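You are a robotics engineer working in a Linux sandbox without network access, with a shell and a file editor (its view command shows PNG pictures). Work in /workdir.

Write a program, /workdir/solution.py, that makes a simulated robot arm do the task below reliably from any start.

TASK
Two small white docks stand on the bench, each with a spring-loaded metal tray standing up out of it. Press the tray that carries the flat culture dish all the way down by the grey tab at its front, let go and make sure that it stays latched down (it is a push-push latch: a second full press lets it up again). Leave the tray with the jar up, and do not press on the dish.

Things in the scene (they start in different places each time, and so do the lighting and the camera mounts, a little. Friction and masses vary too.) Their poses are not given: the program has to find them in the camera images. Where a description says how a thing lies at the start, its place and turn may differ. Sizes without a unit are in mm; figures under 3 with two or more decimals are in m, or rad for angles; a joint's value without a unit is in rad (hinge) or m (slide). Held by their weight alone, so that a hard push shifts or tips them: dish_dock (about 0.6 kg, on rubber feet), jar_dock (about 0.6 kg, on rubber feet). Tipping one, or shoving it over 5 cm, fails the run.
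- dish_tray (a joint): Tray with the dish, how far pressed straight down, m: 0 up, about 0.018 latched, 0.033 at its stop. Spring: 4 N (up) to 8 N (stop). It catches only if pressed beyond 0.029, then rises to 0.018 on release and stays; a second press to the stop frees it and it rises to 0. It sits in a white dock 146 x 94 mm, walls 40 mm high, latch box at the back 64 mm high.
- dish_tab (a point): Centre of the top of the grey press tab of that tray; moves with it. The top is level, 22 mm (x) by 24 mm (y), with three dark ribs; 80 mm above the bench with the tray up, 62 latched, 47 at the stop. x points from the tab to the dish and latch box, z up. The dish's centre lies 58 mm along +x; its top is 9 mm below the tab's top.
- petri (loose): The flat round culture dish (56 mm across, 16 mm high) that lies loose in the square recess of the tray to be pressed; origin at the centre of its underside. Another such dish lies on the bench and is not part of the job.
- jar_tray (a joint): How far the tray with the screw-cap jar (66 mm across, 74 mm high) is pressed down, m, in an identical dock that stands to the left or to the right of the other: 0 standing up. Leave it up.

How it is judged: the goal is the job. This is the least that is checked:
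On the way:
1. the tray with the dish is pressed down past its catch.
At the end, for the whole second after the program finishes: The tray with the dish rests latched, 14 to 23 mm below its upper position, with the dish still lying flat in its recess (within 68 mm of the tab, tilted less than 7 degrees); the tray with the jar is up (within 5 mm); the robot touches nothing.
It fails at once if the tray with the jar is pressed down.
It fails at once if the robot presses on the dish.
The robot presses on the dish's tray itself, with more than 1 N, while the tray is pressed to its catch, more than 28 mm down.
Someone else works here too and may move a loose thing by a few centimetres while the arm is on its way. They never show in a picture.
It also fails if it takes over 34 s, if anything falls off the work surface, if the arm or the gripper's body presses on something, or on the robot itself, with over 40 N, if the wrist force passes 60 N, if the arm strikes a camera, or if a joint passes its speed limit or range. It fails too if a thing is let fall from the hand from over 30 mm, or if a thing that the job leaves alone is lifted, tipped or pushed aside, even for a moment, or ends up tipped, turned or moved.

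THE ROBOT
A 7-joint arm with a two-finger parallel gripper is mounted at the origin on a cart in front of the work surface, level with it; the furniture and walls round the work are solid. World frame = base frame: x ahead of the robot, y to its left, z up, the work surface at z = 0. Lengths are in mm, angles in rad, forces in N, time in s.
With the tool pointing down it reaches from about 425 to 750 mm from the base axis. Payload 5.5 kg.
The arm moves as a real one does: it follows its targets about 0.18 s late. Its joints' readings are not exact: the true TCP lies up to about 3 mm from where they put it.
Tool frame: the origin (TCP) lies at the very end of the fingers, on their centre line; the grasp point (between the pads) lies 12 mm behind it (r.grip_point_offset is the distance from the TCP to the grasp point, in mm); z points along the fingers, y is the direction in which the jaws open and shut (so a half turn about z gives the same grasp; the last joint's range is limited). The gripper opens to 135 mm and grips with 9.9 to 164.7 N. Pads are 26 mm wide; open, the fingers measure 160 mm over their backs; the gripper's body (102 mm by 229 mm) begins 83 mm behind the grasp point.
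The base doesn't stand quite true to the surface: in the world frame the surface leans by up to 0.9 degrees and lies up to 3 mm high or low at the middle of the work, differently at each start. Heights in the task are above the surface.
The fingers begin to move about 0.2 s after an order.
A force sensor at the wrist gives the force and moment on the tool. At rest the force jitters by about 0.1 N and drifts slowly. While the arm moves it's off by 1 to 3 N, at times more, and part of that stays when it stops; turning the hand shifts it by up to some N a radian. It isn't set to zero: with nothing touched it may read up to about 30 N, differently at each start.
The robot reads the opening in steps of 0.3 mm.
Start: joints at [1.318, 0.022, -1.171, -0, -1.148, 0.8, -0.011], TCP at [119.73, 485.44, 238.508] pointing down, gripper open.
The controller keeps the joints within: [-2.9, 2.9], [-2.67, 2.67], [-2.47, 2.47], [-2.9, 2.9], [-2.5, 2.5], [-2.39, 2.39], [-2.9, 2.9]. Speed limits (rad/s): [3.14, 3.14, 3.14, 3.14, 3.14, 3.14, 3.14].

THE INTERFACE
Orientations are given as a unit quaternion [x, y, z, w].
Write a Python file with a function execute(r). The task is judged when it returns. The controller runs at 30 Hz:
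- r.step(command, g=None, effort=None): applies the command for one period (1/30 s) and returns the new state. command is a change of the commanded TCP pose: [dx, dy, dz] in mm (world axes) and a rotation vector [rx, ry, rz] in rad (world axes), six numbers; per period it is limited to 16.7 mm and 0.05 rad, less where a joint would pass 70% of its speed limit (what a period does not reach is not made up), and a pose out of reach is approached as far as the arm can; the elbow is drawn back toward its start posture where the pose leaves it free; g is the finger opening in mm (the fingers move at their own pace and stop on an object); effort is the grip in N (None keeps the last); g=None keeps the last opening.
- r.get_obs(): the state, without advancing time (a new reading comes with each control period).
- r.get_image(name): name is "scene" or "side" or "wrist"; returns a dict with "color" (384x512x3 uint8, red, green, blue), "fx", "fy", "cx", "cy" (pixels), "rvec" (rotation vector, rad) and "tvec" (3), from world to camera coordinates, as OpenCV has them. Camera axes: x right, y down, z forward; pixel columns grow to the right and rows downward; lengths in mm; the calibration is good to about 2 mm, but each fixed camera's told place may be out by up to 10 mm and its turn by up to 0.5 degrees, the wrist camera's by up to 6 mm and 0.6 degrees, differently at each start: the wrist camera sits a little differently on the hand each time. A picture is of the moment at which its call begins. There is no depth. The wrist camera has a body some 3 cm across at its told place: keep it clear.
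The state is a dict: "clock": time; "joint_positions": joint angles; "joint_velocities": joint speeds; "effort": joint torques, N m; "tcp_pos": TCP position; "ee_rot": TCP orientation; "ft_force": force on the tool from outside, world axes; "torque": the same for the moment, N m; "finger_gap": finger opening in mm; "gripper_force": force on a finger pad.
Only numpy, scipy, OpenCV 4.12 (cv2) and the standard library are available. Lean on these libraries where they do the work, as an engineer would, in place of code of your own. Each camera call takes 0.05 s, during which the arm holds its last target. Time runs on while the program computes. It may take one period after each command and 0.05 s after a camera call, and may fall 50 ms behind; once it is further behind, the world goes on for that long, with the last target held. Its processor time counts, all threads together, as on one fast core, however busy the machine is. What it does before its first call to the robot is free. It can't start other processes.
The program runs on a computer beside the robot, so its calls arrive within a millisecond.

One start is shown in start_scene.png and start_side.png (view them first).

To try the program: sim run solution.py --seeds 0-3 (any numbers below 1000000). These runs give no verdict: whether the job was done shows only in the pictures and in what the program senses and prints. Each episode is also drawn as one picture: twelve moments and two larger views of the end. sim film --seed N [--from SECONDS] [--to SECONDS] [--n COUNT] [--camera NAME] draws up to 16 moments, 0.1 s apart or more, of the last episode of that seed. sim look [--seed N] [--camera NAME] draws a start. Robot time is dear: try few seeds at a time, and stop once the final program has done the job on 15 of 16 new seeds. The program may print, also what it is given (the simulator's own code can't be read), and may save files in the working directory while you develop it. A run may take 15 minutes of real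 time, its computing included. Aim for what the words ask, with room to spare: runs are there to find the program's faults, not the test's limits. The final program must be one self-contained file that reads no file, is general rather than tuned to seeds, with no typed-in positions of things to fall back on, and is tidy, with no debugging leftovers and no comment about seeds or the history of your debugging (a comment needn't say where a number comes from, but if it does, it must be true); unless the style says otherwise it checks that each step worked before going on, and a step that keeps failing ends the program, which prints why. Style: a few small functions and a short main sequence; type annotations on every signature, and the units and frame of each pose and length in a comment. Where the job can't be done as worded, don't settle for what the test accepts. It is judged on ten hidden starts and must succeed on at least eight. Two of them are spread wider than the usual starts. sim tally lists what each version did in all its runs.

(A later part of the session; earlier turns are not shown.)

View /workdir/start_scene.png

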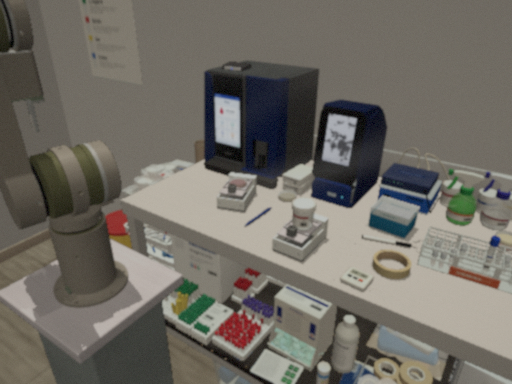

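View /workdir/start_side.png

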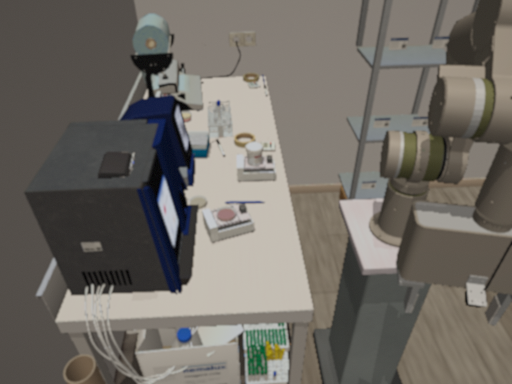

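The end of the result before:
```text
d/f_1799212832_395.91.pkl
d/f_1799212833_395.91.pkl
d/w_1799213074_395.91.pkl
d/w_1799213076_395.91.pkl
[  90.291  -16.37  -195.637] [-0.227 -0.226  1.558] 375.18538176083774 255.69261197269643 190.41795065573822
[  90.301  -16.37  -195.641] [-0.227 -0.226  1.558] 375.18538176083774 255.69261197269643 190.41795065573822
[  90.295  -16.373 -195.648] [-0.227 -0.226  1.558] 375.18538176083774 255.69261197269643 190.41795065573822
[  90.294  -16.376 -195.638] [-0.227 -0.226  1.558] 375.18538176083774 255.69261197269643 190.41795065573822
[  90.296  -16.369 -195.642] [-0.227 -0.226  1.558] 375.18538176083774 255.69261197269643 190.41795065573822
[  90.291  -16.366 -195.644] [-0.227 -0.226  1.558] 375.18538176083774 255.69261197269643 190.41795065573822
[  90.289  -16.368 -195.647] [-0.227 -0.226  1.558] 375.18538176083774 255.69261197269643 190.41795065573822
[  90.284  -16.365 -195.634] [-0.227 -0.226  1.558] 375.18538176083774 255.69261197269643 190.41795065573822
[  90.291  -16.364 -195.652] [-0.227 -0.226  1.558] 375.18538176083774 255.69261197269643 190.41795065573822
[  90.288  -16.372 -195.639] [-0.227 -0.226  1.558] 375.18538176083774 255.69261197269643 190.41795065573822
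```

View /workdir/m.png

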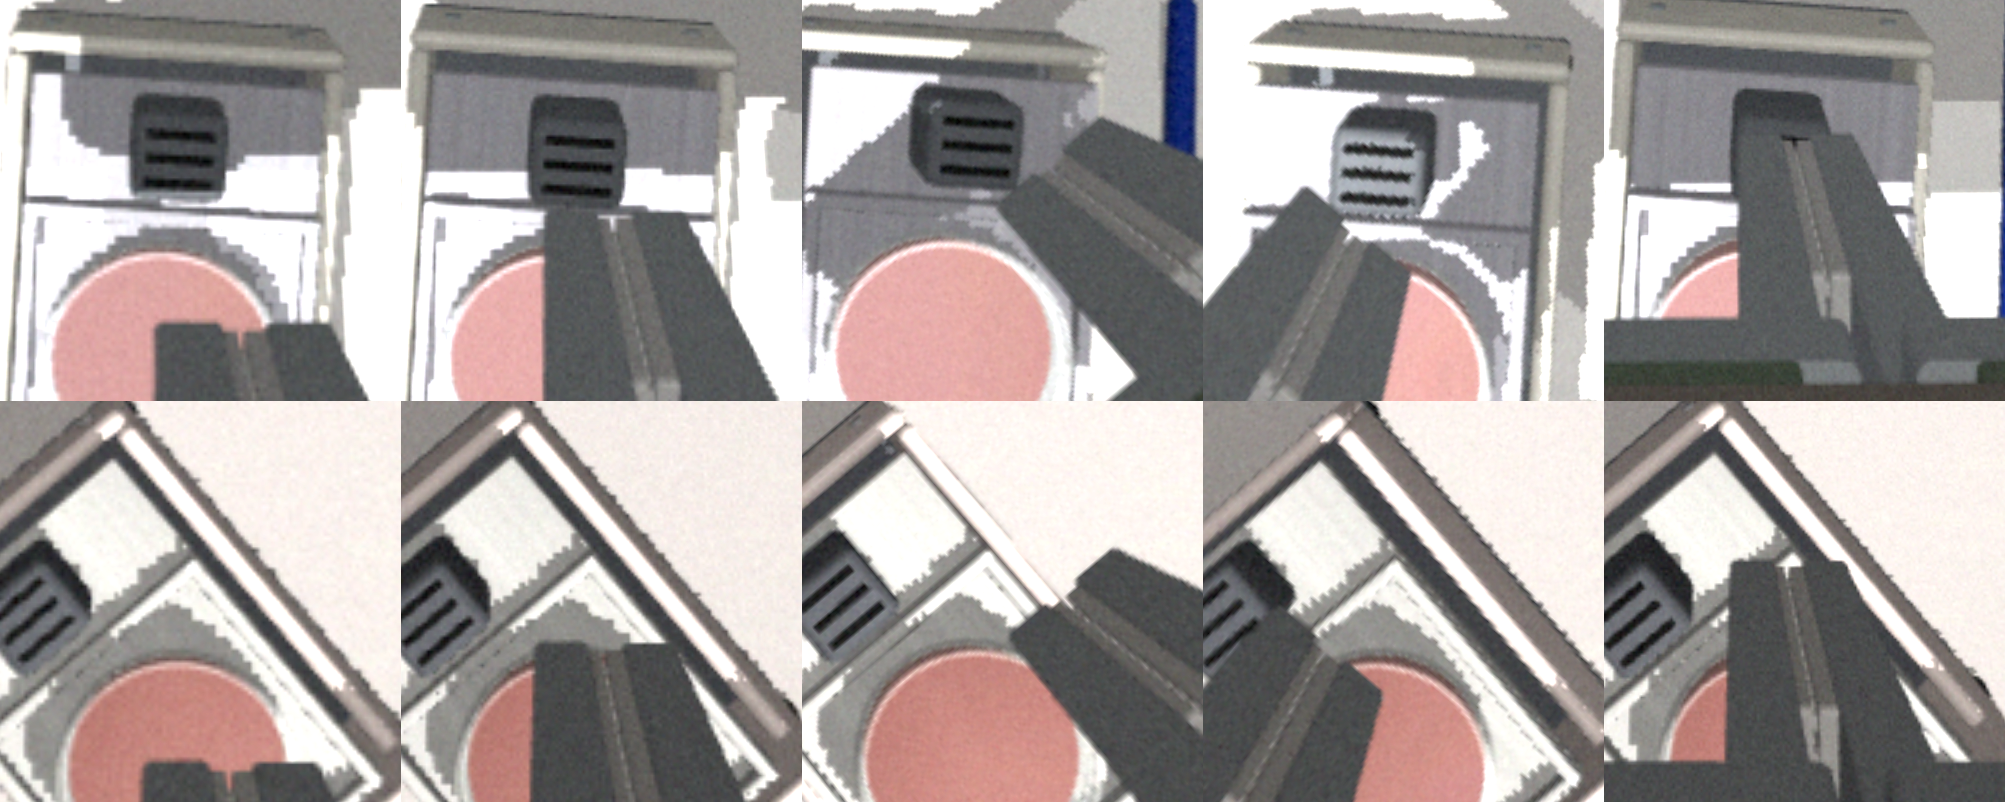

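```bash
cd /workdir; cat > solution.py <<'E'
"""Latch down the tray that carries the culture dish by pressing its grey tab.

The fixed cameras find the dish, the wrist camera finds the ribbed tab beside it, and the
shut fingertips press the tab to its stop by feel, let go, and feel that it stayed down.

Lengths are in mm, angles in rad, forces in N, times in s. Positions are in the world (base)
frame unless a comment says otherwise. A yaw is a turn about world z, 0 facing along +x.
"""
from typing import Any, NamedTuple

import cv2
import numpy as np
from scipy.spatial.transform import Rotation

Robot = Any
Picture = dict[str, Any]

RATE = 30  # control periods per s
OPEN, SHUT = 135.0, 0.0  # finger openings, mm

TAB_Z = 80.0  # top of the tab above the bench with the tray up, mm
MEDIUM_Z = 62.0  # pink medium in the dish above the bench with the tray up, mm
TAB_TO_DISH = 58.0  # along the dock's x, mm
CATCH, STOP = 29.0, 33.0  # tray travel, mm
LATCHED = (14.0, 23.0)  # tray travel at rest when latched, mm

WORK_CENTRE, WORK_HALF = (530.0, 0.0), (220.0, 540.0)  # searched part of the bench, world xy, mm
LOOK_Z = 175.0  # TCP height for looking, with the open fingers well above the jar, mm
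HOVER_Z = 102.0  # TCP height just above the tab, mm
PEEK = 25.0  # TCP this far beyond the tab uncovers it to the wrist camera at HOVER_Z, mm
HAND_YAW = 0.6  # largest turn of the hand over the dock, rad
MIN_PINK, MIN_RIBS = 0.02, 0.55  # least scores that count as the dish and as the tab

TOUCH_FORCE = 2.5  # below the spring's preload, N
STOP_FORCE = 12.0  # above the spring's force at the stop, N
LAST_LOOK, LAST_PRESS = 15.0, 24.0  # latest clock times at which a new try still fits, s


class StepFailed(Exception):
    """A step did not have its expected result."""


class Tab(NamedTuple):
    xy: np.ndarray  # centre of the tab's top, world xy, mm
    yaw: float  # direction from the tab to the dish, rad


def turn(yaw: float) -> np.ndarray:
    """2x2 matrix whose columns are the x and y axes turned by yaw."""
    return Rotation.from_euler("z", yaw).as_matrix()[:2, :2]


# ---------------------------------------------------------------- seeing

def top_view(pic: Picture, centre: np.ndarray, z: float, half: tuple[float, float],
             cell: float, yaw: float = 0.0) -> tuple[np.ndarray, np.ndarray]:
    """Resample a picture on the level plane at height z (mm), in cells of `cell` mm.

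    The grid spans +-half (mm) about centre (world xy, mm); its row index grows along yaw.
    Returns the log colours and the world xy (mm) of every cell.
    """
    axes = [np.arange(-h, h + cell / 2, cell) for h in half]
    xy = np.stack(np.meshgrid(*axes, indexing="ij"), -1) @ turn(yaw).T + centre
    to_camera = Rotation.from_rotvec(pic["rvec"]).as_matrix()
    cam = xy @ to_camera[:, :2].T + z * to_camera[:, 2] + pic["tvec"]  # camera frame, mm
    pixels = cam[..., :2] / cam[..., 2:] * [pic["fx"], pic["fy"]] + [pic["cx"], pic["cy"]]
    colour = cv2.remap(pic["color"], pixels.astype(np.float32), None, cv2.INTER_LINEAR)
    return np.log(colour.astype(np.float32) + 20), xy


def pink_disc_score(view: np.ndarray, cell: float) -> np.ndarray:
    """How much pinker a dish-sized disc is than the ring round it, at each cell (mm) of a view."""
    tint = -np.diff(view, axis=-1)  # red over green, green over blue
    brightness = view.min(-1)
    tint -= np.median(tint[brightness >= np.median(brightness)], axis=0)  # the light's own tint
    pink = np.clip(tint[..., 0] - np.abs(tint[..., 1]), 0, 0.15)
    n = int(44 / cell)
    radius = cell * np.hypot(*np.mgrid[-n:n + 1, -n:n + 1])  # mm
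    disc, ring = radius <= 25, (radius >= 30) & (radius <= 44)
    return cv2.filter2D(pink, -1, disc / disc.sum() - ring / ring.sum())


def find_dish(pics: list[Picture], centre: np.ndarray, half: tuple[float, float],
              cell: float) -> np.ndarray:
    """World xy (mm) of the dish at tray height within +-half (mm) of centre (world xy, mm)."""
    scores = []
    for pic in pics:
        view, xy = top_view(pic, centre, MEDIUM_Z, half, cell)
        scores.append(cv2.GaussianBlur(pink_disc_score(view, cell), (0, 0), 2.0))
    score = (np.mean(scores, 0) + np.min(scores, 0)) / 2  # favours what all cameras agree on
    best = np.unravel_index(score.argmax(), score.shape)
    if score[best] < MIN_PINK / len(pics):
        raise StepFailed("no dish seen in a tray")
    return xy[best]


def match_ribs(pic: Picture, guesses: list[Tab]) -> Tab:
    """The best match of the tab's three dark ribs within 12 mm of one of the guesses."""
    cell, half, slack = 0.5, 10.0, 12.0  # mm
    x, y = np.abs(np.mgrid[-half:half + cell:cell, -half:half + cell:cell])  # tab frame, mm
    ribs = ((x <= 0.75) | (np.abs(x - 6) <= 0.75)) & (y <= 8.5)
    template = cv2.GaussianBlur(1 - ribs.astype(np.float32), (0, 0), 1.0)
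    matches = []
    for guess in guesses:
        view, _ = top_view(pic, guess.xy, TAB_Z, (half + slack, half + slack), cell, guess.yaw)
        scores = cv2.matchTemplate(view.mean(-1), template, cv2.TM_CCOEFF_NORMED)
        _, score, _, (col, row) = cv2.minMaxLoc(scores)
        shift = np.array([row, col]) * cell - slack  # tab frame, mm
        matches.append((score, Tab(guess.xy + turn(guess.yaw) @ shift, guess.yaw)))
    score, tab = max(matches, key=lambda match: match[0])
    if score < MIN_RIBS:
        raise StepFailed(f"no ribbed tab seen (best match {score:.2f})")
    return tab


def find_tab(r: Robot, dish_near: np.ndarray) -> Tab:
    """The tab beside the dish near dish_near (world xy, mm), as the wrist camera places it."""
    pic = r.get_image("wrist")
    dish = find_dish([pic], dish_near, (110.0, 110.0), 2.0)
    yaws = np.radians(np.arange(-90, 91, 4))
    return match_ribs(pic, [Tab(dish - TAB_TO_DISH * turn(yaw)[:, 0], yaw) for yaw in yaws])


# ---------------------------------------------------------------- moving

def tcp(r: Robot) -> np.ndarray:
    """TCP position, world frame, mm."""
    return np.array(r.get_obs()["tcp_pos"])


def hold(r: Robot, seconds: float) -> float:
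    """Keep the arm's target; returns the upward force reading (N) at the end."""
    forces = [r.step(np.zeros(6))["ft_force"][2] for _ in range(round(seconds * RATE))]
    return float(np.mean(forces[-3:]))


def move(r: Robot, xy: np.ndarray, z: float, yaw: float, gap: float | None = None) -> None:
    """Swing the TCP round the base to (xy, z) (world, mm), pointing down and facing yaw."""
    start, goal = tcp(r), np.append(xy, z)
    facing = Rotation.from_euler("yz", [np.pi, yaw])
    spin = (facing * Rotation.from_quat(r.get_obs()["ee_rot"]).inv()).as_rotvec()
    seconds = max(0.3 + np.linalg.norm(goal - start) / 330, 0.2 + np.linalg.norm(spin) / 0.95)
    share = (1 - np.cos(np.linspace(0, np.pi, round(seconds * RATE) + 1))) / 2
    a, b = (np.array([np.hypot(*p[:2]), np.arctan2(p[1], p[0]), p[2]]) for p in (start, goal))
    radius, azimuth, height = (a + share[:, None] * (b - a)).T
    path = np.column_stack([radius * np.cos(azimuth), radius * np.sin(azimuth), height])
    for shift, part in zip(np.diff(path, axis=0), np.diff(share)):
        r.step(np.append(shift, part * spin), gap)
    hold(r, 0.35)
    if np.linalg.norm(tcp(r) - goal) > 6:
        raise StepFailed(f"the arm did not reach {goal.round()}")


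def slide_z(r: Robot, travel: float, speed: float, limit: float = np.inf) -> bool:
    """Shift the target by travel (mm, world z) at speed (mm/s).

    Stops and returns True as soon as the upward force reading passes limit (N).
    """
    steps = max(1, round(abs(travel) / speed * RATE))
    return any(r.step([0, 0, travel / steps, 0, 0, 0])["ft_force"][2] > limit for _ in range(steps))


def shut_fingers(r: Robot) -> None:
    """Bring the fingertips together to make one blunt tip."""
    for _ in range(3 * RATE):
        if r.step(np.zeros(6), SHUT, 20.0)["finger_gap"] < 2:
            return
    raise StepFailed("the fingers did not shut")


# ---------------------------------------------------------------- the job

def hover_over_tab(r: Robot) -> None:
    """Find the tab and bring the shut fingertips just above it."""
    pics = [r.get_image("scene"), r.get_image("side")]
    dish = find_dish(pics, np.array(WORK_CENTRE), WORK_HALF, 4.0)
    move(r, dish - [TAB_TO_DISH / 2, 0], LOOK_Z, HAND_YAW, OPEN)
    rough = find_tab(r, dish)
    dish = rough.xy + TAB_TO_DISH * turn(rough.yaw)[:, 0]

    # The wrist camera's mounting error turns with the hand, so two turned views give it:
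    # seen = true + turn(yaw) @ bias, with bias (mm) in the frame that turns with the hand.
    seen = []
    for yaw in (HAND_YAW, -HAND_YAW):
        move(r, rough.xy, LOOK_Z, yaw)
        seen.append(find_tab(r, dish))
    bias = np.linalg.solve(turn(HAND_YAW) - turn(-HAND_YAW), seen[0].xy - seen[1].xy)
    if np.linalg.norm(bias) > 16:
        raise StepFailed("the dock moved between two views")
    tab = Tab(seen[1].xy - turn(-HAND_YAW) @ bias, (seen[0].yaw + seen[1].yaw) / 2)

    yaw = float(np.clip(tab.yaw, -HAND_YAW, HAND_YAW))
    peek = tab.xy + PEEK * turn(yaw)[:, 0]
    move(r, peek, LOOK_Z, yaw, SHUT)
    shut_fingers(r)
    move(r, peek, HOVER_Z, yaw)
    last = match_ribs(r.get_image("wrist"), [tab]).xy - turn(yaw) @ bias
    if np.linalg.norm(last - tab.xy) > 5:
        raise StepFailed("the dock moved during the approach")
    move(r, tab.xy, HOVER_Z - 8, yaw)


def touch_tab(r: Robot, lowest: float) -> tuple[float, float]:
    """Lower the tip onto the tab, at most to height lowest (world z, mm).

    Returns the TCP height (world z, mm) at the touch and the upward force reading (N) when free.
    """
    free = hold(r, 0.2)
    if not slide_z(r, lowest - tcp(r)[2], 15.0, free + TOUCH_FORCE):
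        raise StepFailed("felt no tab under the fingertips")
    return float(tcp(r)[2]), free


def press_to_stop(r: Robot, top: float, free: float) -> None:
    """Press the tab from height top (world z, mm) to its stop; free is the unloaded reading (N)."""
    limit = free + STOP_FORCE
    stopped = slide_z(r, -(STOP - 8), 22.0, limit) or slide_z(r, -14.0, 4.0, limit)
    hold(r, 0.2)
    depth = top - tcp(r)[2]
    if not stopped or depth < CATCH:
        raise StepFailed(f"the press ended {depth:.1f} mm down, not at the tray's stop")


def latch_tray(r: Robot) -> float:
    """Press, let go and feel where the tab rests; returns its latched depth (mm)."""
    top, free = touch_tab(r, TAB_Z - 14)
    while True:
        press_to_stop(r, top, free)
        slide_z(r, top + 5 - tcp(r)[2], 30.0)
        hold(r, 0.3)
        rest, free = touch_tab(r, top - LATCHED[1] - 4)
        if LATCHED[0] <= top - rest <= LATCHED[1]:
            return top - rest
        if top - rest > 5 or r.get_obs()["clock"] > LAST_PRESS:
            raise StepFailed(f"the tray rests {top - rest:.1f} mm down, not latched")


def withdraw(r: Robot) -> None:
    """Lift the hand straight up, gently at first so that the tray cannot fling the dish."""
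    if tcp(r)[2] < TAB_Z:
        slide_z(r, TAB_Z - tcp(r)[2], 30.0)
    if tcp(r)[2] < LOOK_Z - 10:
        slide_z(r, LOOK_Z - 10 - tcp(r)[2], 150.0)
    hold(r, 0.35)


def approach(r: Robot) -> None:
    """Hover over the tab, looking afresh if the dock was missed or moved."""
    for tries_left in (2, 1, 0):
        try:
            return hover_over_tab(r)
        except StepFailed as why:
            if not tries_left or r.get_obs()["clock"] > LAST_LOOK:
                raise
            print(f"Looking again: {why}.")
            withdraw(r)


def execute(r: Robot) -> None:
    try:
        approach(r)
        print(f"The dish's tray is latched {latch_tray(r):.1f} mm down.")
    except StepFailed as why:
        print(f"Giving up: {why}.")
    withdraw(r)
E
cat > off.py <<'E'
import solution as S, pickle, glob, numpy as np, cv2, time
np.set_printoptions(precision=2,suppress=True)
orig=cv2.minMaxLoc; sc=[]
def mm(a):
    o=orig(a); sc.append(o[1]); return o
cv2.minMaxLoc=mm
for f in sorted(glob.glob('d/w_*')):
    ims,D=pickle.load(open(f,'rb'))
    t=time.time(); d=S.find_dish(ims,np.array(S.WORK_CENTRE),S.WORK_HALF,4.); print(d,time.time()-t)
    for o,im in D:
        class R: get_image=lambda s,n:im
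        sc.clear(); t=time.time()
        try: print(S.find_tab(R(),d),np.round(np.array(sc)[::2],2).max(),max(sc),np.median(sc),np.sort(sc)[-10],time.time()-t)
        except S.StepFailed as e: print(e)
E
python off.py
cat > mkdev.py <<'E'
open('dev.py','w').write(open('solution.py').read()+'''

_execute=execute; _mr=match_ribs; _fd=find_dish; _mm=cv2.minMaxLoc
def execute(r):
    global match_ribs, find_dish
    import pickle, zlib
    np.set_printoptions(precision=1,suppress=True,linewidth=200)
    log=[]; pics=[]; sc=[]
    class W:
        def get_obs(s): return r.get_obs()
        def step(s,*a):
            o=r.step(*a); log.append((a,o)); return o
        def get_image(s,n):
            p=r.get_image(n); pics.append((n,r.get_obs(),p)); return p
    def mm(a):
        o=_mm(a); sc.append(o[1]); return o
    cv2.minMaxLoc=mm
    def match_ribs(*a):
        sc.clear(); t=_mr(*a); print('  tab',t.xy,round(t.yaw,2),'score %.2f t %.1f'%(max(sc),r.get_obs()['clock'])); return t
    def find_dish(*a):
        d=_fd(*a)
        if len(a[0])>1: print('  dish',d)
        return d
    w=W(); _execute(w)
    for n in ('side','wrist'): w.get_image(n)
    k='%08x'%zlib.crc32(pics[0][2]['color'].tobytes()); print('  log',k)
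    pickle.dump((log,pics),open('d/r_%s.pkl'%k,'wb'))
''')
E
python mkdev.py
```

```text
[ 470. -204.] 0.022561073303222656
Tab(xy=array([ 416.78, -199.14]), yaw=np.float64(-0.03490658503988659)) 0.81 0.8098169565200806 0.18241728842258453 0.3191841244697571 0.04467487335205078
Tab(xy=array([ 417.9 , -199.76]), yaw=np.float64(-0.10471975511965978)) 0.78 0.9157706499099731 0.21777913719415665 0.28035968542099 0.0397038459777832
Tab(xy=array([ 414.21, -200.93]), yaw=np.float64(-0.10471975511965978)) 0.93 0.9444870948791504 0.22107785195112228 0.36037835478782654 0.037238121032714844
Tab(xy=array([ 421.17, -200.38]), yaw=np.float64(-0.03490658503988659)) 0.9 0.9042969346046448 0.21246802806854248 0.25302931666374207 0.039946794509887695
no ribbed tab seen (best match 0.33)
[ 538. -300.] 0.016077280044555664
Tab(xy=array([ 499.98, -328.01]), yaw=np.float64(0.7330382858376184)) 0.91 0.9239827394485474 0.16193436831235886 0.35554197430610657 0.043584346771240234
Tab(xy=array([ 500.3, -329.2]), yaw=np.float64(0.7330382858376184)) 0.89 0.9341322779655457 0.17297527194023132 0.3294837772846222 0.0456089973449707
Tab(xy=array([ 496.64, -327.03]), yaw=np.float64(0.7330382858376184)) 0.9 0.9220046401023865 0.17780690640211105 0.29128167033195496 0.03728961944580078
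Tab(xy=array([ 501.52, -332.76]), yaw=np.float64(0.7330382858376184)) 0.85 0.870737612247467 0.19033757597208023 0.3108174800872803 0.03596305847167969
no ribbed tab seen (best match 0.30)
```

```bash
cd /workdir; sed -i 's/HOVER_Z = 102.0/HOVER_Z = 100.0/; s/HOVER_Z - 8, yaw/HOVER_Z, yaw/' solution.py; python mkdev.py; sim run dev.py --seeds 0,16,29
cat > plot.py <<'E'
import pickle,sys,numpy as np,cv2,glob,os
fs=sorted(glob.glob('d/r_*'),key=os.path.getmtime)[-int(sys.argv[1]):]
rows=[]
for f in fs:
    log,pics=pickle.load(open(f,'rb'))
    t=np.array([o['clock'] for a,o in log]); P=np.array([o['tcp_pos'] for a,o in log]); F=np.array([o['ft_force'] for a,o in log])
    i0=np.argmax(P[:,2]<103); t,P,F=t[i0:],P[i0:],F[i0:]; F=F-F[15]
    a=np.full((400,1500,3),255,'u1')
    for n in range(-5,20,5): cv2.line(a,(0,300-n*15),(1500,300-n*15),(210,210,210)); cv2.putText(a,f'{n}N {45+n*3}mm',(0,300-n*15),0,.4,0)
    cv2.putText(a,f,(600,20),0,.5,0)
    for v,c in ((F[:,2]*15,(0,0,255)),(F[:,0]*15,(0,160,0)),(F[:,1]*15,(0,200,200)),((P[:,2]-45)*5,(255,0,0)),((P[:,0]-P[40,0])*15,(200,0,200)),((P[:,1]-P[40,1])*15,(120,120,120))):
        cv2.polylines(a,[np.c_[(t-t[0])*110,300-v].astype('i4')],False,c)
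    rows.append(a)
cv2.imwrite('m.png',np.vstack(rows))
E
python plot.py 3
```

View /workdir/m.png

```text
seed 0: ran (20.9 s)
  peaks (forces smoothed over 0.04 s; joint_speed as a share of its limit): {'wrist_N': 17.78, 'joint_speed': 0.4}
  printed:
      dish [ 530. -340.]
    Looking again: the arm did not reach [ 501. -340.  175.].
      dish [ 530. -340.]
      tab [ 475.3 -348.2] 0.1 score 0.95 t 4.7
      tab [ 475.8 -348.3] 0.1 score 0.91 t 5.5
      tab [ 477.8 -354.1] 0.1 score 0.91 t 7.3
      tab [ 477.8 -349.6] 0.1 score 0.90 t 9.6
    The dish's tray is latched 18.1 mm down.
      log c95e3f8d
seed 16: ran (20.87 s)
  peaks (forces smoothed over 0.04 s; joint_speed as a share of its limit): {'wrist_N': 18.81, 'joint_speed': 0.4}
  printed:
      dish [ 482. -276.]
    Looking again: the arm did not reach [ 453. -276.  175.].
      dish [ 482. -276.]
      tab [ 437.  -312.5] 0.73 score 0.87 t 4.5
      tab [ 437.9 -310.9] 0.73 score 0.89 t 5.3
      tab [ 438.6 -318.2] 0.73 score 0.71 t 7.1
      tab [ 437.7 -311.5] 0.73 score 0.88 t 9.9
    The dish's tray is latched 18.1 mm down.
      log 9a1838ad
seed 29: ran (18.87 s)
  peaks (forces smoothed over 0.04 s; joint_speed as a share of its limit): {'wrist_N': 19.76, 'joint_speed': 0.4}
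  printed:
      dish [474. 144.]
      tab [417.5 144. ] 0.03 score 0.95 t 2.2
      tab [417.9 144. ] 0.03 score 0.91 t 3.0
      tab [419.  140.1] 0.03 score 0.93 t 4.8
      tab [419.5 142.9] 0.03 score 0.91 t 7.0
    The dish's tray is latched 18.2 mm down.
      log 3c504fac
seed 0 drawn, picture: /workdir/pics/film_11_0.png
seed 16 drawn, picture: /workdir/pics/film_11_16.png
seed 29 drawn, picture: /workdir/pics/film_11_29.png
3 run
```

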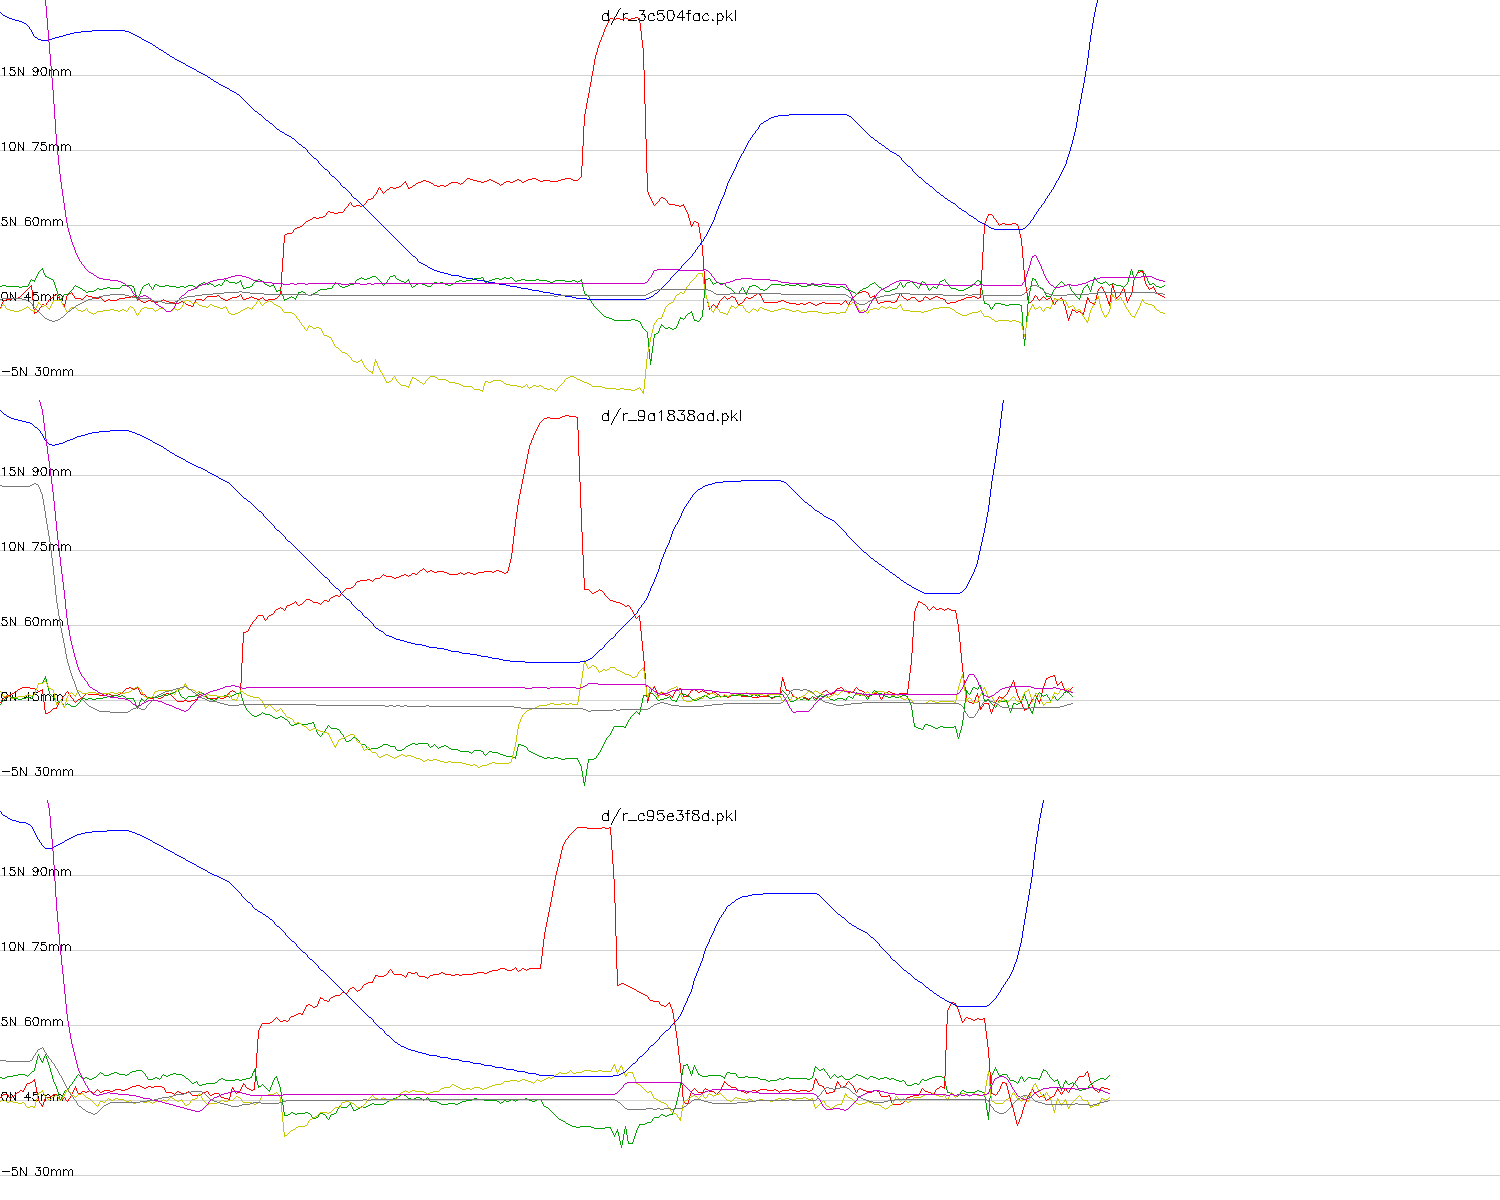

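View /workdir/pics/film_11_16.png

```bash
cd /workdir; sim film --seed 16 --from 10 --to 19 --n 8 --camera side
```

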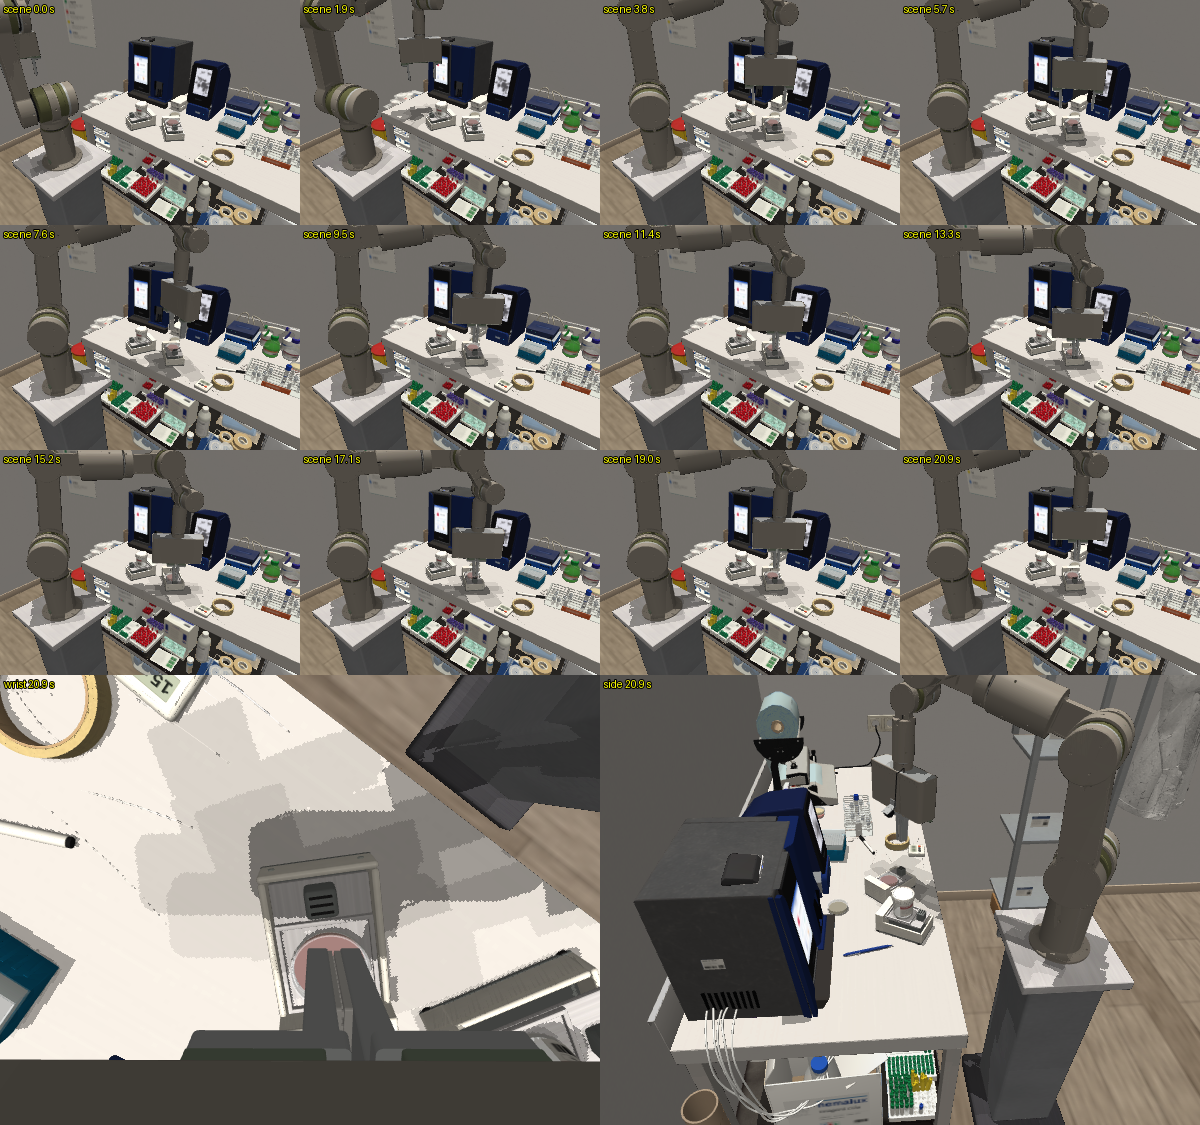

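```text
picture: /workdir/pics/part_0_16.png
```

```bash
cd /workdir; python - <<'E'
s=open('solution.py').read()
def rep(a,b):
    global s
    assert s.count(a)==1,a
    s=s.replace(a,b)
a=s.index('def hold('); b=s.index('def shut_fingers')
s=s[:a]+'''def hold(r: Robot, seconds: float) -> np.ndarray:
    """Keep the arm's target; returns the force reading (world axes, N) at the end."""
    forces = [r.step(np.zeros(6))["ft_force"] for _ in range(round(seconds * RATE))]
    return np.mean(forces[-3:], axis=0)


def move(r: Robot, xy: np.ndarray, z: float, yaw: float, gap: float | None = None) -> None:
    """Swing the TCP round the base to (xy, z) (world, mm), pointing down and facing yaw."""
    start, goal = tcp(r), np.append(xy, z)
    facing = Rotation.from_euler("yz", [np.pi, yaw])
    spin = (facing * Rotation.from_quat(r.get_obs()["ee_rot"]).inv()).as_rotvec()
    a, b = (np.array([np.hypot(*p[:2]), np.arctan2(p[1], p[0]), p[2]]) for p in (start, goal))
    length = np.linalg.norm((b - a) * [1, max(a[0], b[0]), 1])  # mm
    seconds = max(0.35 + length / 300, 0.2 + np.linalg.norm(spin) / 0.95)
    share = (1 - np.cos(np.linspace(0, np.pi, round(seconds * RATE) + 1))) / 2
    radius, azimuth, height = (a + share[:, None] * (b - a)).T
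    # The arc is flattened so that it does not bulge toward the instruments behind the docks.
    ahead = np.minimum(radius * np.cos(azimuth), max(a[0], goal[0]))
    path = np.column_stack([ahead, radius * np.sin(azimuth), height])
    for shift, part in zip(np.diff(path, axis=0), np.diff(share)):
        r.step(np.append(shift, part * spin), gap)
    hold(r, 0.35)
    if np.linalg.norm(tcp(r) - goal) > 6:
        raise StepFailed(f"the arm did not reach {goal.round()}")


def rise(r: Robot, z: float, speed: float) -> None:
    """Lift the TCP straight up to height z (world, mm) at speed (mm/s), if it is lower."""
    travel = z - tcp(r)[2]
    for _ in range(round(travel / speed * RATE)):
        r.step([0, 0, speed / RATE, 0, 0, 0])
    hold(r, 0.3)


def push_down(r: Robot, travel: float, speed: float, free: np.ndarray, limit: float) -> bool:
    """Go down by travel (mm) at speed (mm/s), giving way sideways so as not to shove the dock.

    Stops and returns True once the upward force passes limit (N). free is the force reading
    (world axes, N) with nothing touched.
    """
    for _ in range(round(travel / speed * RATE)):
        force = r.get_obs()["ft_force"] - free
        if force[2] > limit:
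            return True
        r.step([*(GIVE * force[:2] / RATE), -speed / RATE, 0, 0, 0])
    return False


'''+s[b:]
a=s.index('def touch_tab('); b=s.index('def approach')
s=s[:a]+'''def touch_tab(r: Robot, lowest: float, free: np.ndarray) -> float:
    """Lower the tip onto the tab, at most to height lowest; returns the TCP height at the touch.

    Heights are world z, mm; free is the force reading (world axes, N) with nothing touched.
    """
    while push_down(r, tcp(r)[2] - lowest, 15.0, free, TOUCH_FORCE):
        height = float(tcp(r)[2])
        if (hold(r, 0.2) - free)[2] > TOUCH_FORCE:  # a real touch lasts when the arm stops
            return height
    raise StepFailed("felt no tab under the fingertips")


def press_to_stop(r: Robot, top: float, free: np.ndarray) -> None:
    """Press the touched tab from height top (world z, mm) until its stop is felt."""
    stopped = (push_down(r, STOP - 8, 22.0, free, STOP_FORCE)
               or push_down(r, 12.0, 4.0, free, STOP_FORCE))
    hold(r, 0.2)
    depth = top - tcp(r)[2]
    if not stopped or depth < CATCH:
        raise StepFailed(f"the press ended {depth:.1f} mm down, not at the tray's stop")


def latch_tray(r: Robot) -> float:
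    """Press, let go and feel where the tab rests; returns its latched depth (mm)."""
    free = hold(r, 0.2)
    top = touch_tab(r, TAB_Z - 16, free)
    while True:
        press_to_stop(r, top, free)
        rise(r, top + 5, RELEASE_SPEED)
        free = hold(r, 0.2)
        depth = top - touch_tab(r, top - LATCHED[1] - 4, free)
        if LATCHED[0] <= depth <= LATCHED[1]:
            return depth
        # Only a tray that came right up again is pressed anew: a latched one would be freed.
        if depth > 5 or r.get_obs()["clock"] > LAST_PRESS:
            raise StepFailed(f"the tray rests {depth:.1f} mm down, not latched")


def withdraw(r: Robot) -> None:
    """Lift the hand straight up, clear of the dock."""
    rise(r, TAB_Z, RELEASE_SPEED)
    rise(r, LOOK_Z, 150.0)


'''+s[b:]
rep("dish - [TAB_TO_DISH / 2, 0]","dish - [TAB_TO_DISH, 0]")
rep("LAST_LOOK, LAST_PRESS = 15.0, 24.0","GIVE = 0.25  # sideways speed per sideways force while pushing, mm/s per N\nRELEASE_SPEED = 30.0  # slow enough that the rising tray does not fling the dish, mm/s\nLAST_LOOK, LAST_PRESS = 13.0, 25.0")
open('solution.py','w').write(s)
E
python mkdev.py; sim run dev.py --seeds 29,33,36,26; python plot.py 4
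```

View /workdir/m.png

```text
seed 29: ran (19.93 s)
  peaks (forces smoothed over 0.04 s; joint_speed as a share of its limit): {'wrist_N': 19.12, 'joint_speed': 0.4}
  printed:
      dish [474. 144.]
      tab [417.5 144. ] 0.03 score 0.91 t 2.5
      tab [417.9 144.5] 0.03 score 0.91 t 3.3
      tab [418.9 140.5] 0.03 score 0.94 t 5.1
      tab [419.  142.8] 0.03 score 0.91 t 7.3
    The dish's tray is latched 17.7 mm down.
      log 3c504fac
seed 33: ran (20.57 s)
  peaks (forces smoothed over 0.04 s; joint_speed as a share of its limit): {'wrist_N': 18.75, 'joint_speed': 0.4}
  printed:
      dish [486.  48.]
      tab [428.   24.7] 0.38 score 0.92 t 2.9
      tab [428.9  24.7] 0.38 score 0.95 t 3.7
      tab [429.   31.1] 0.38 score 0.93 t 5.5
      tab [428.1  26.7] 0.38 score 0.94 t 8.1
    The dish's tray is latched 18.4 mm down.
      log 29e79252
seed 36: ran (19.67 s)
  peaks (forces smoothed over 0.04 s; joint_speed as a share of its limit): {'wrist_N': 18.76, 'joint_speed': 0.4}
  printed:
      dish [542.  28.]
      tab [484.1  53.9] -0.45 score 0.80 t 3.0
      tab [483.7  53. ] -0.45 score 0.83 t 3.8
      tab [486.8  55. ] -0.45 score 0.85 t 5.6
      tab [487.3  55.3] -0.45 score 0.94 t 7.6
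    The dish's tray is latched 17.7 mm down.
      log 90015a32
seed 26: ran (20.6 s)
  peaks (forces smoothed over 0.04 s; joint_speed as a share of its limit): {'wrist_N': 20.21, 'joint_speed': 0.4}
  printed:
      dish [486. 100.]
      tab [449.4  72.6] 0.38 score 0.94 t 2.7
      tab [449.6  73.3] 0.38 score 0.95 t 3.5
      tab [448.4  66.6] 0.38 score 0.95 t 5.4
      tab [449.8  72.6] 0.38 score 0.93 t 8.0
    The dish's tray is latched 18.1 mm down.
      log 9030b78e
seed 26 drawn, picture: /workdir/pics/film_15_26.png
seed 29 drawn, picture: /workdir/pics/film_15_29.png
seed 33 drawn, picture: /workdir/pics/film_15_33.png
seed 36 drawn, picture: /workdir/pics/film_15_36.png
4 run
```

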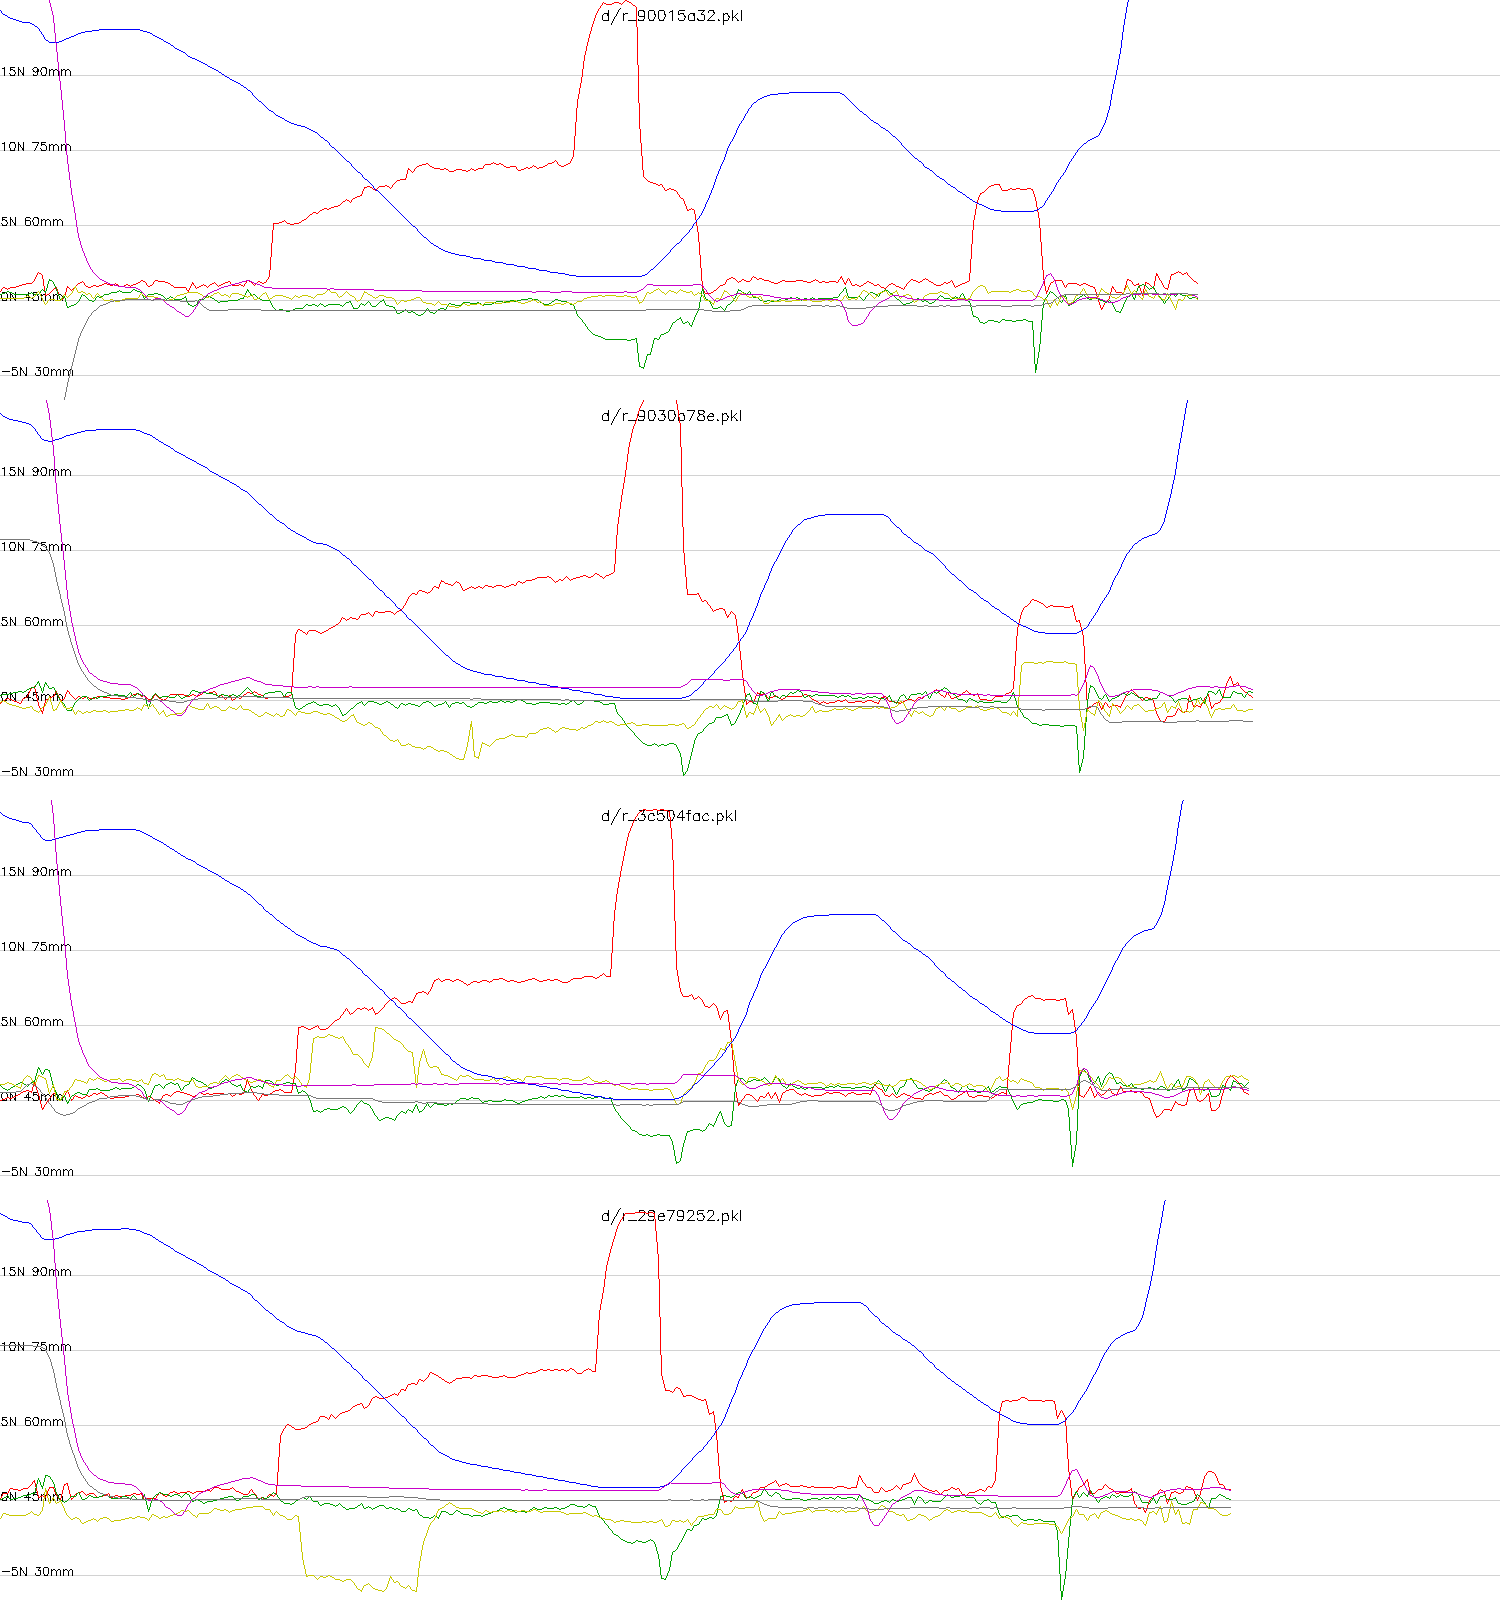

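```bash
cd /workdir; sed -i 's/LAST_PRESS = 13.0, 25.0/LAST_PRESS = 13.0, 24.0/; s/norm(bias) > 16/norm(bias) > 14/' solution.py; cat > ev.py <<'E'
import solution as S, pickle, glob, numpy as np, cv2, os
np.set_printoptions(precision=1,suppress=True)
rows=[]
for f in sorted(glob.glob('d/r_*'),key=os.path.getmtime):
    log,pics=pickle.load(open(f,'rb')); W=[p for p in pics if p[0]=='wrist']
    class R: get_image=lambda s,n:W[-3][2]
    S.TAB_Z=80; t=S.find_tab(R(),W[-3][1]['tcp_pos'][:2]+[58,0]); a=S.match_ribs(W[-2][2],[t]); S.TAB_Z=62; b=S.match_ribs(W[-1][2],[t])
    v=S.find_dish([W[-3][2]],t.xy,(110,110),2.)
    print(f,'tab shift',b.xy-a.xy,'pink',S.pink_disc_score(S.top_view(W[-3][2],t.xy,62,(110,110),2.)[0],2.).max().round(3))
    s=[p[2]['color'][130:280,160:320,::-1] for p in pics if p[0]=='side']
    rows.append(cv2.resize(np.vstack([s[0],s[-1],cv2.absdiff(s[0],s[-1])*2]),None,fx=2,fy=2))
cv2.imwrite('m.png',np.hstack(rows))
D=pickle.load(open(sorted(glob.glob('d/f_*'))[0],'rb'))
for s in range(10,40):
    out=[]
    for n in D:
        p=dict(D[n],color=cv2.imread(f'd/{n}_{s}.png')[...,::-1].copy())
        v,xy=S.top_view(p,np.array(S.WORK_CENTRE),62,S.WORK_HALF,4.); sc=cv2.GaussianBlur(S.pink_disc_score(v,4.),(0,0),2.)
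        i=np.unravel_index(sc.argmax(),sc.shape); out.append('%s %.3f/%.3f'%(xy[i],sc[i],sc[np.linalg.norm(xy-xy[i],axis=-1)>70].max()))
    print(s,*out)
E
python ev.py
```

View /workdir/m.png

```text
d/r_9a1838ad.pkl tab shift [0. 0.] pink 0.148
d/r_c95e3f8d.pkl tab shift [ 1.2 -1.4] pink 0.149
d/r_90015a32.pkl tab shift [-0.7 -0.3] pink 0.15
d/r_9030b78e.pkl tab shift [ 1.8 -0.4] pink 0.15
d/r_3c504fac.pkl tab shift [1. 0.] pink 0.149
d/r_29e79252.pkl tab shift [ 0.8 -0.7] pink 0.146
10 [ 482. -192.] 0.074/0.041 [ 494. -192.] 0.076/0.009
11 [ 510. -332.] 0.091/0.033 [ 534. -308.] 0.085/0.008
12 [ 490. -256.] 0.100/0.030 [ 478. -228.] 0.104/0.031
13 [490. -28.] 0.078/0.046 [450. -36.] 0.091/0.011
14 [ 386. -260.] 0.072/0.043 [ 414. -224.] 0.093/0.012
15 [474.  48.] 0.095/0.029 [458.  64.] 0.105/0.010
16 [ 454. -296.] 0.077/0.037 [ 486. -300.] 0.097/0.030
17 [ 490. -348.] 0.084/0.032 [ 518. -372.] 0.094/0.028
18 [ 438. -304.] 0.064/0.029 [ 482. -284.] 0.092/0.029
19 [ 374. -328.] 0.079/0.047 [ 410. -288.] 0.099/0.017
20 [474.  60.] 0.071/0.042 [458.  48.] 0.100/0.011
21 [474.  68.] 0.082/0.031 [462.  84.] 0.101/0.038
22 [ 394. -328.] 0.058/0.030 [ 430. -300.] 0.068/0.016
23 [ 470. -248.] 0.074/0.041 [ 478. -220.] 0.090/0.017
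24 [430.  44.] 0.079/0.031 [458.  68.] 0.104/0.017
25 [422.  40.] 0.071/0.028 [462.  80.] 0.079/0.037
26 [494.  96.] 0.086/0.031 [502.  96.] 0.105/0.044
27 [ 470. -216.] 0.076/0.054 [ 458. -236.] 0.092/0.019
28 [ 450. -360.] 0.070/0.043 [ 462. -384.] 0.099/0.019
29 [438. 120.] 0.083/0.031 [454. 120.] 0.090/0.008
30 [502. -80.] 0.077/0.042 [482. -88.] 0.103/0.032
31 [ 530. -380.] 0.052/0.030 [ 558. -324.] 0.074/0.022
32 [ 414. -296.] 0.096/0.031 [ 434. -324.] 0.097/0.017
33 [482.  44.] 0.078/0.040 [478.  48.] 0.101/0.036
34 [474. 164.] 0.060/0.006 [466. 184.] 0.075/0.007
35 [ 482. -468.] 0.076/0.034 [ 446. -480.] 0.084/0.025
36 [546.  28.] 0.085/0.025 [518.  16.] 0.088/0.041
37 [ 398. -392.] 0.084/0.029 [ 414. -316.] 0.101/0.025
38 [514. -72.] 0.100/0.030 [534. -60.] 0.105/0.039
39 [ 522. -224.] 0.096/0.045 [ 502. -220.] 0.101/0.007
```

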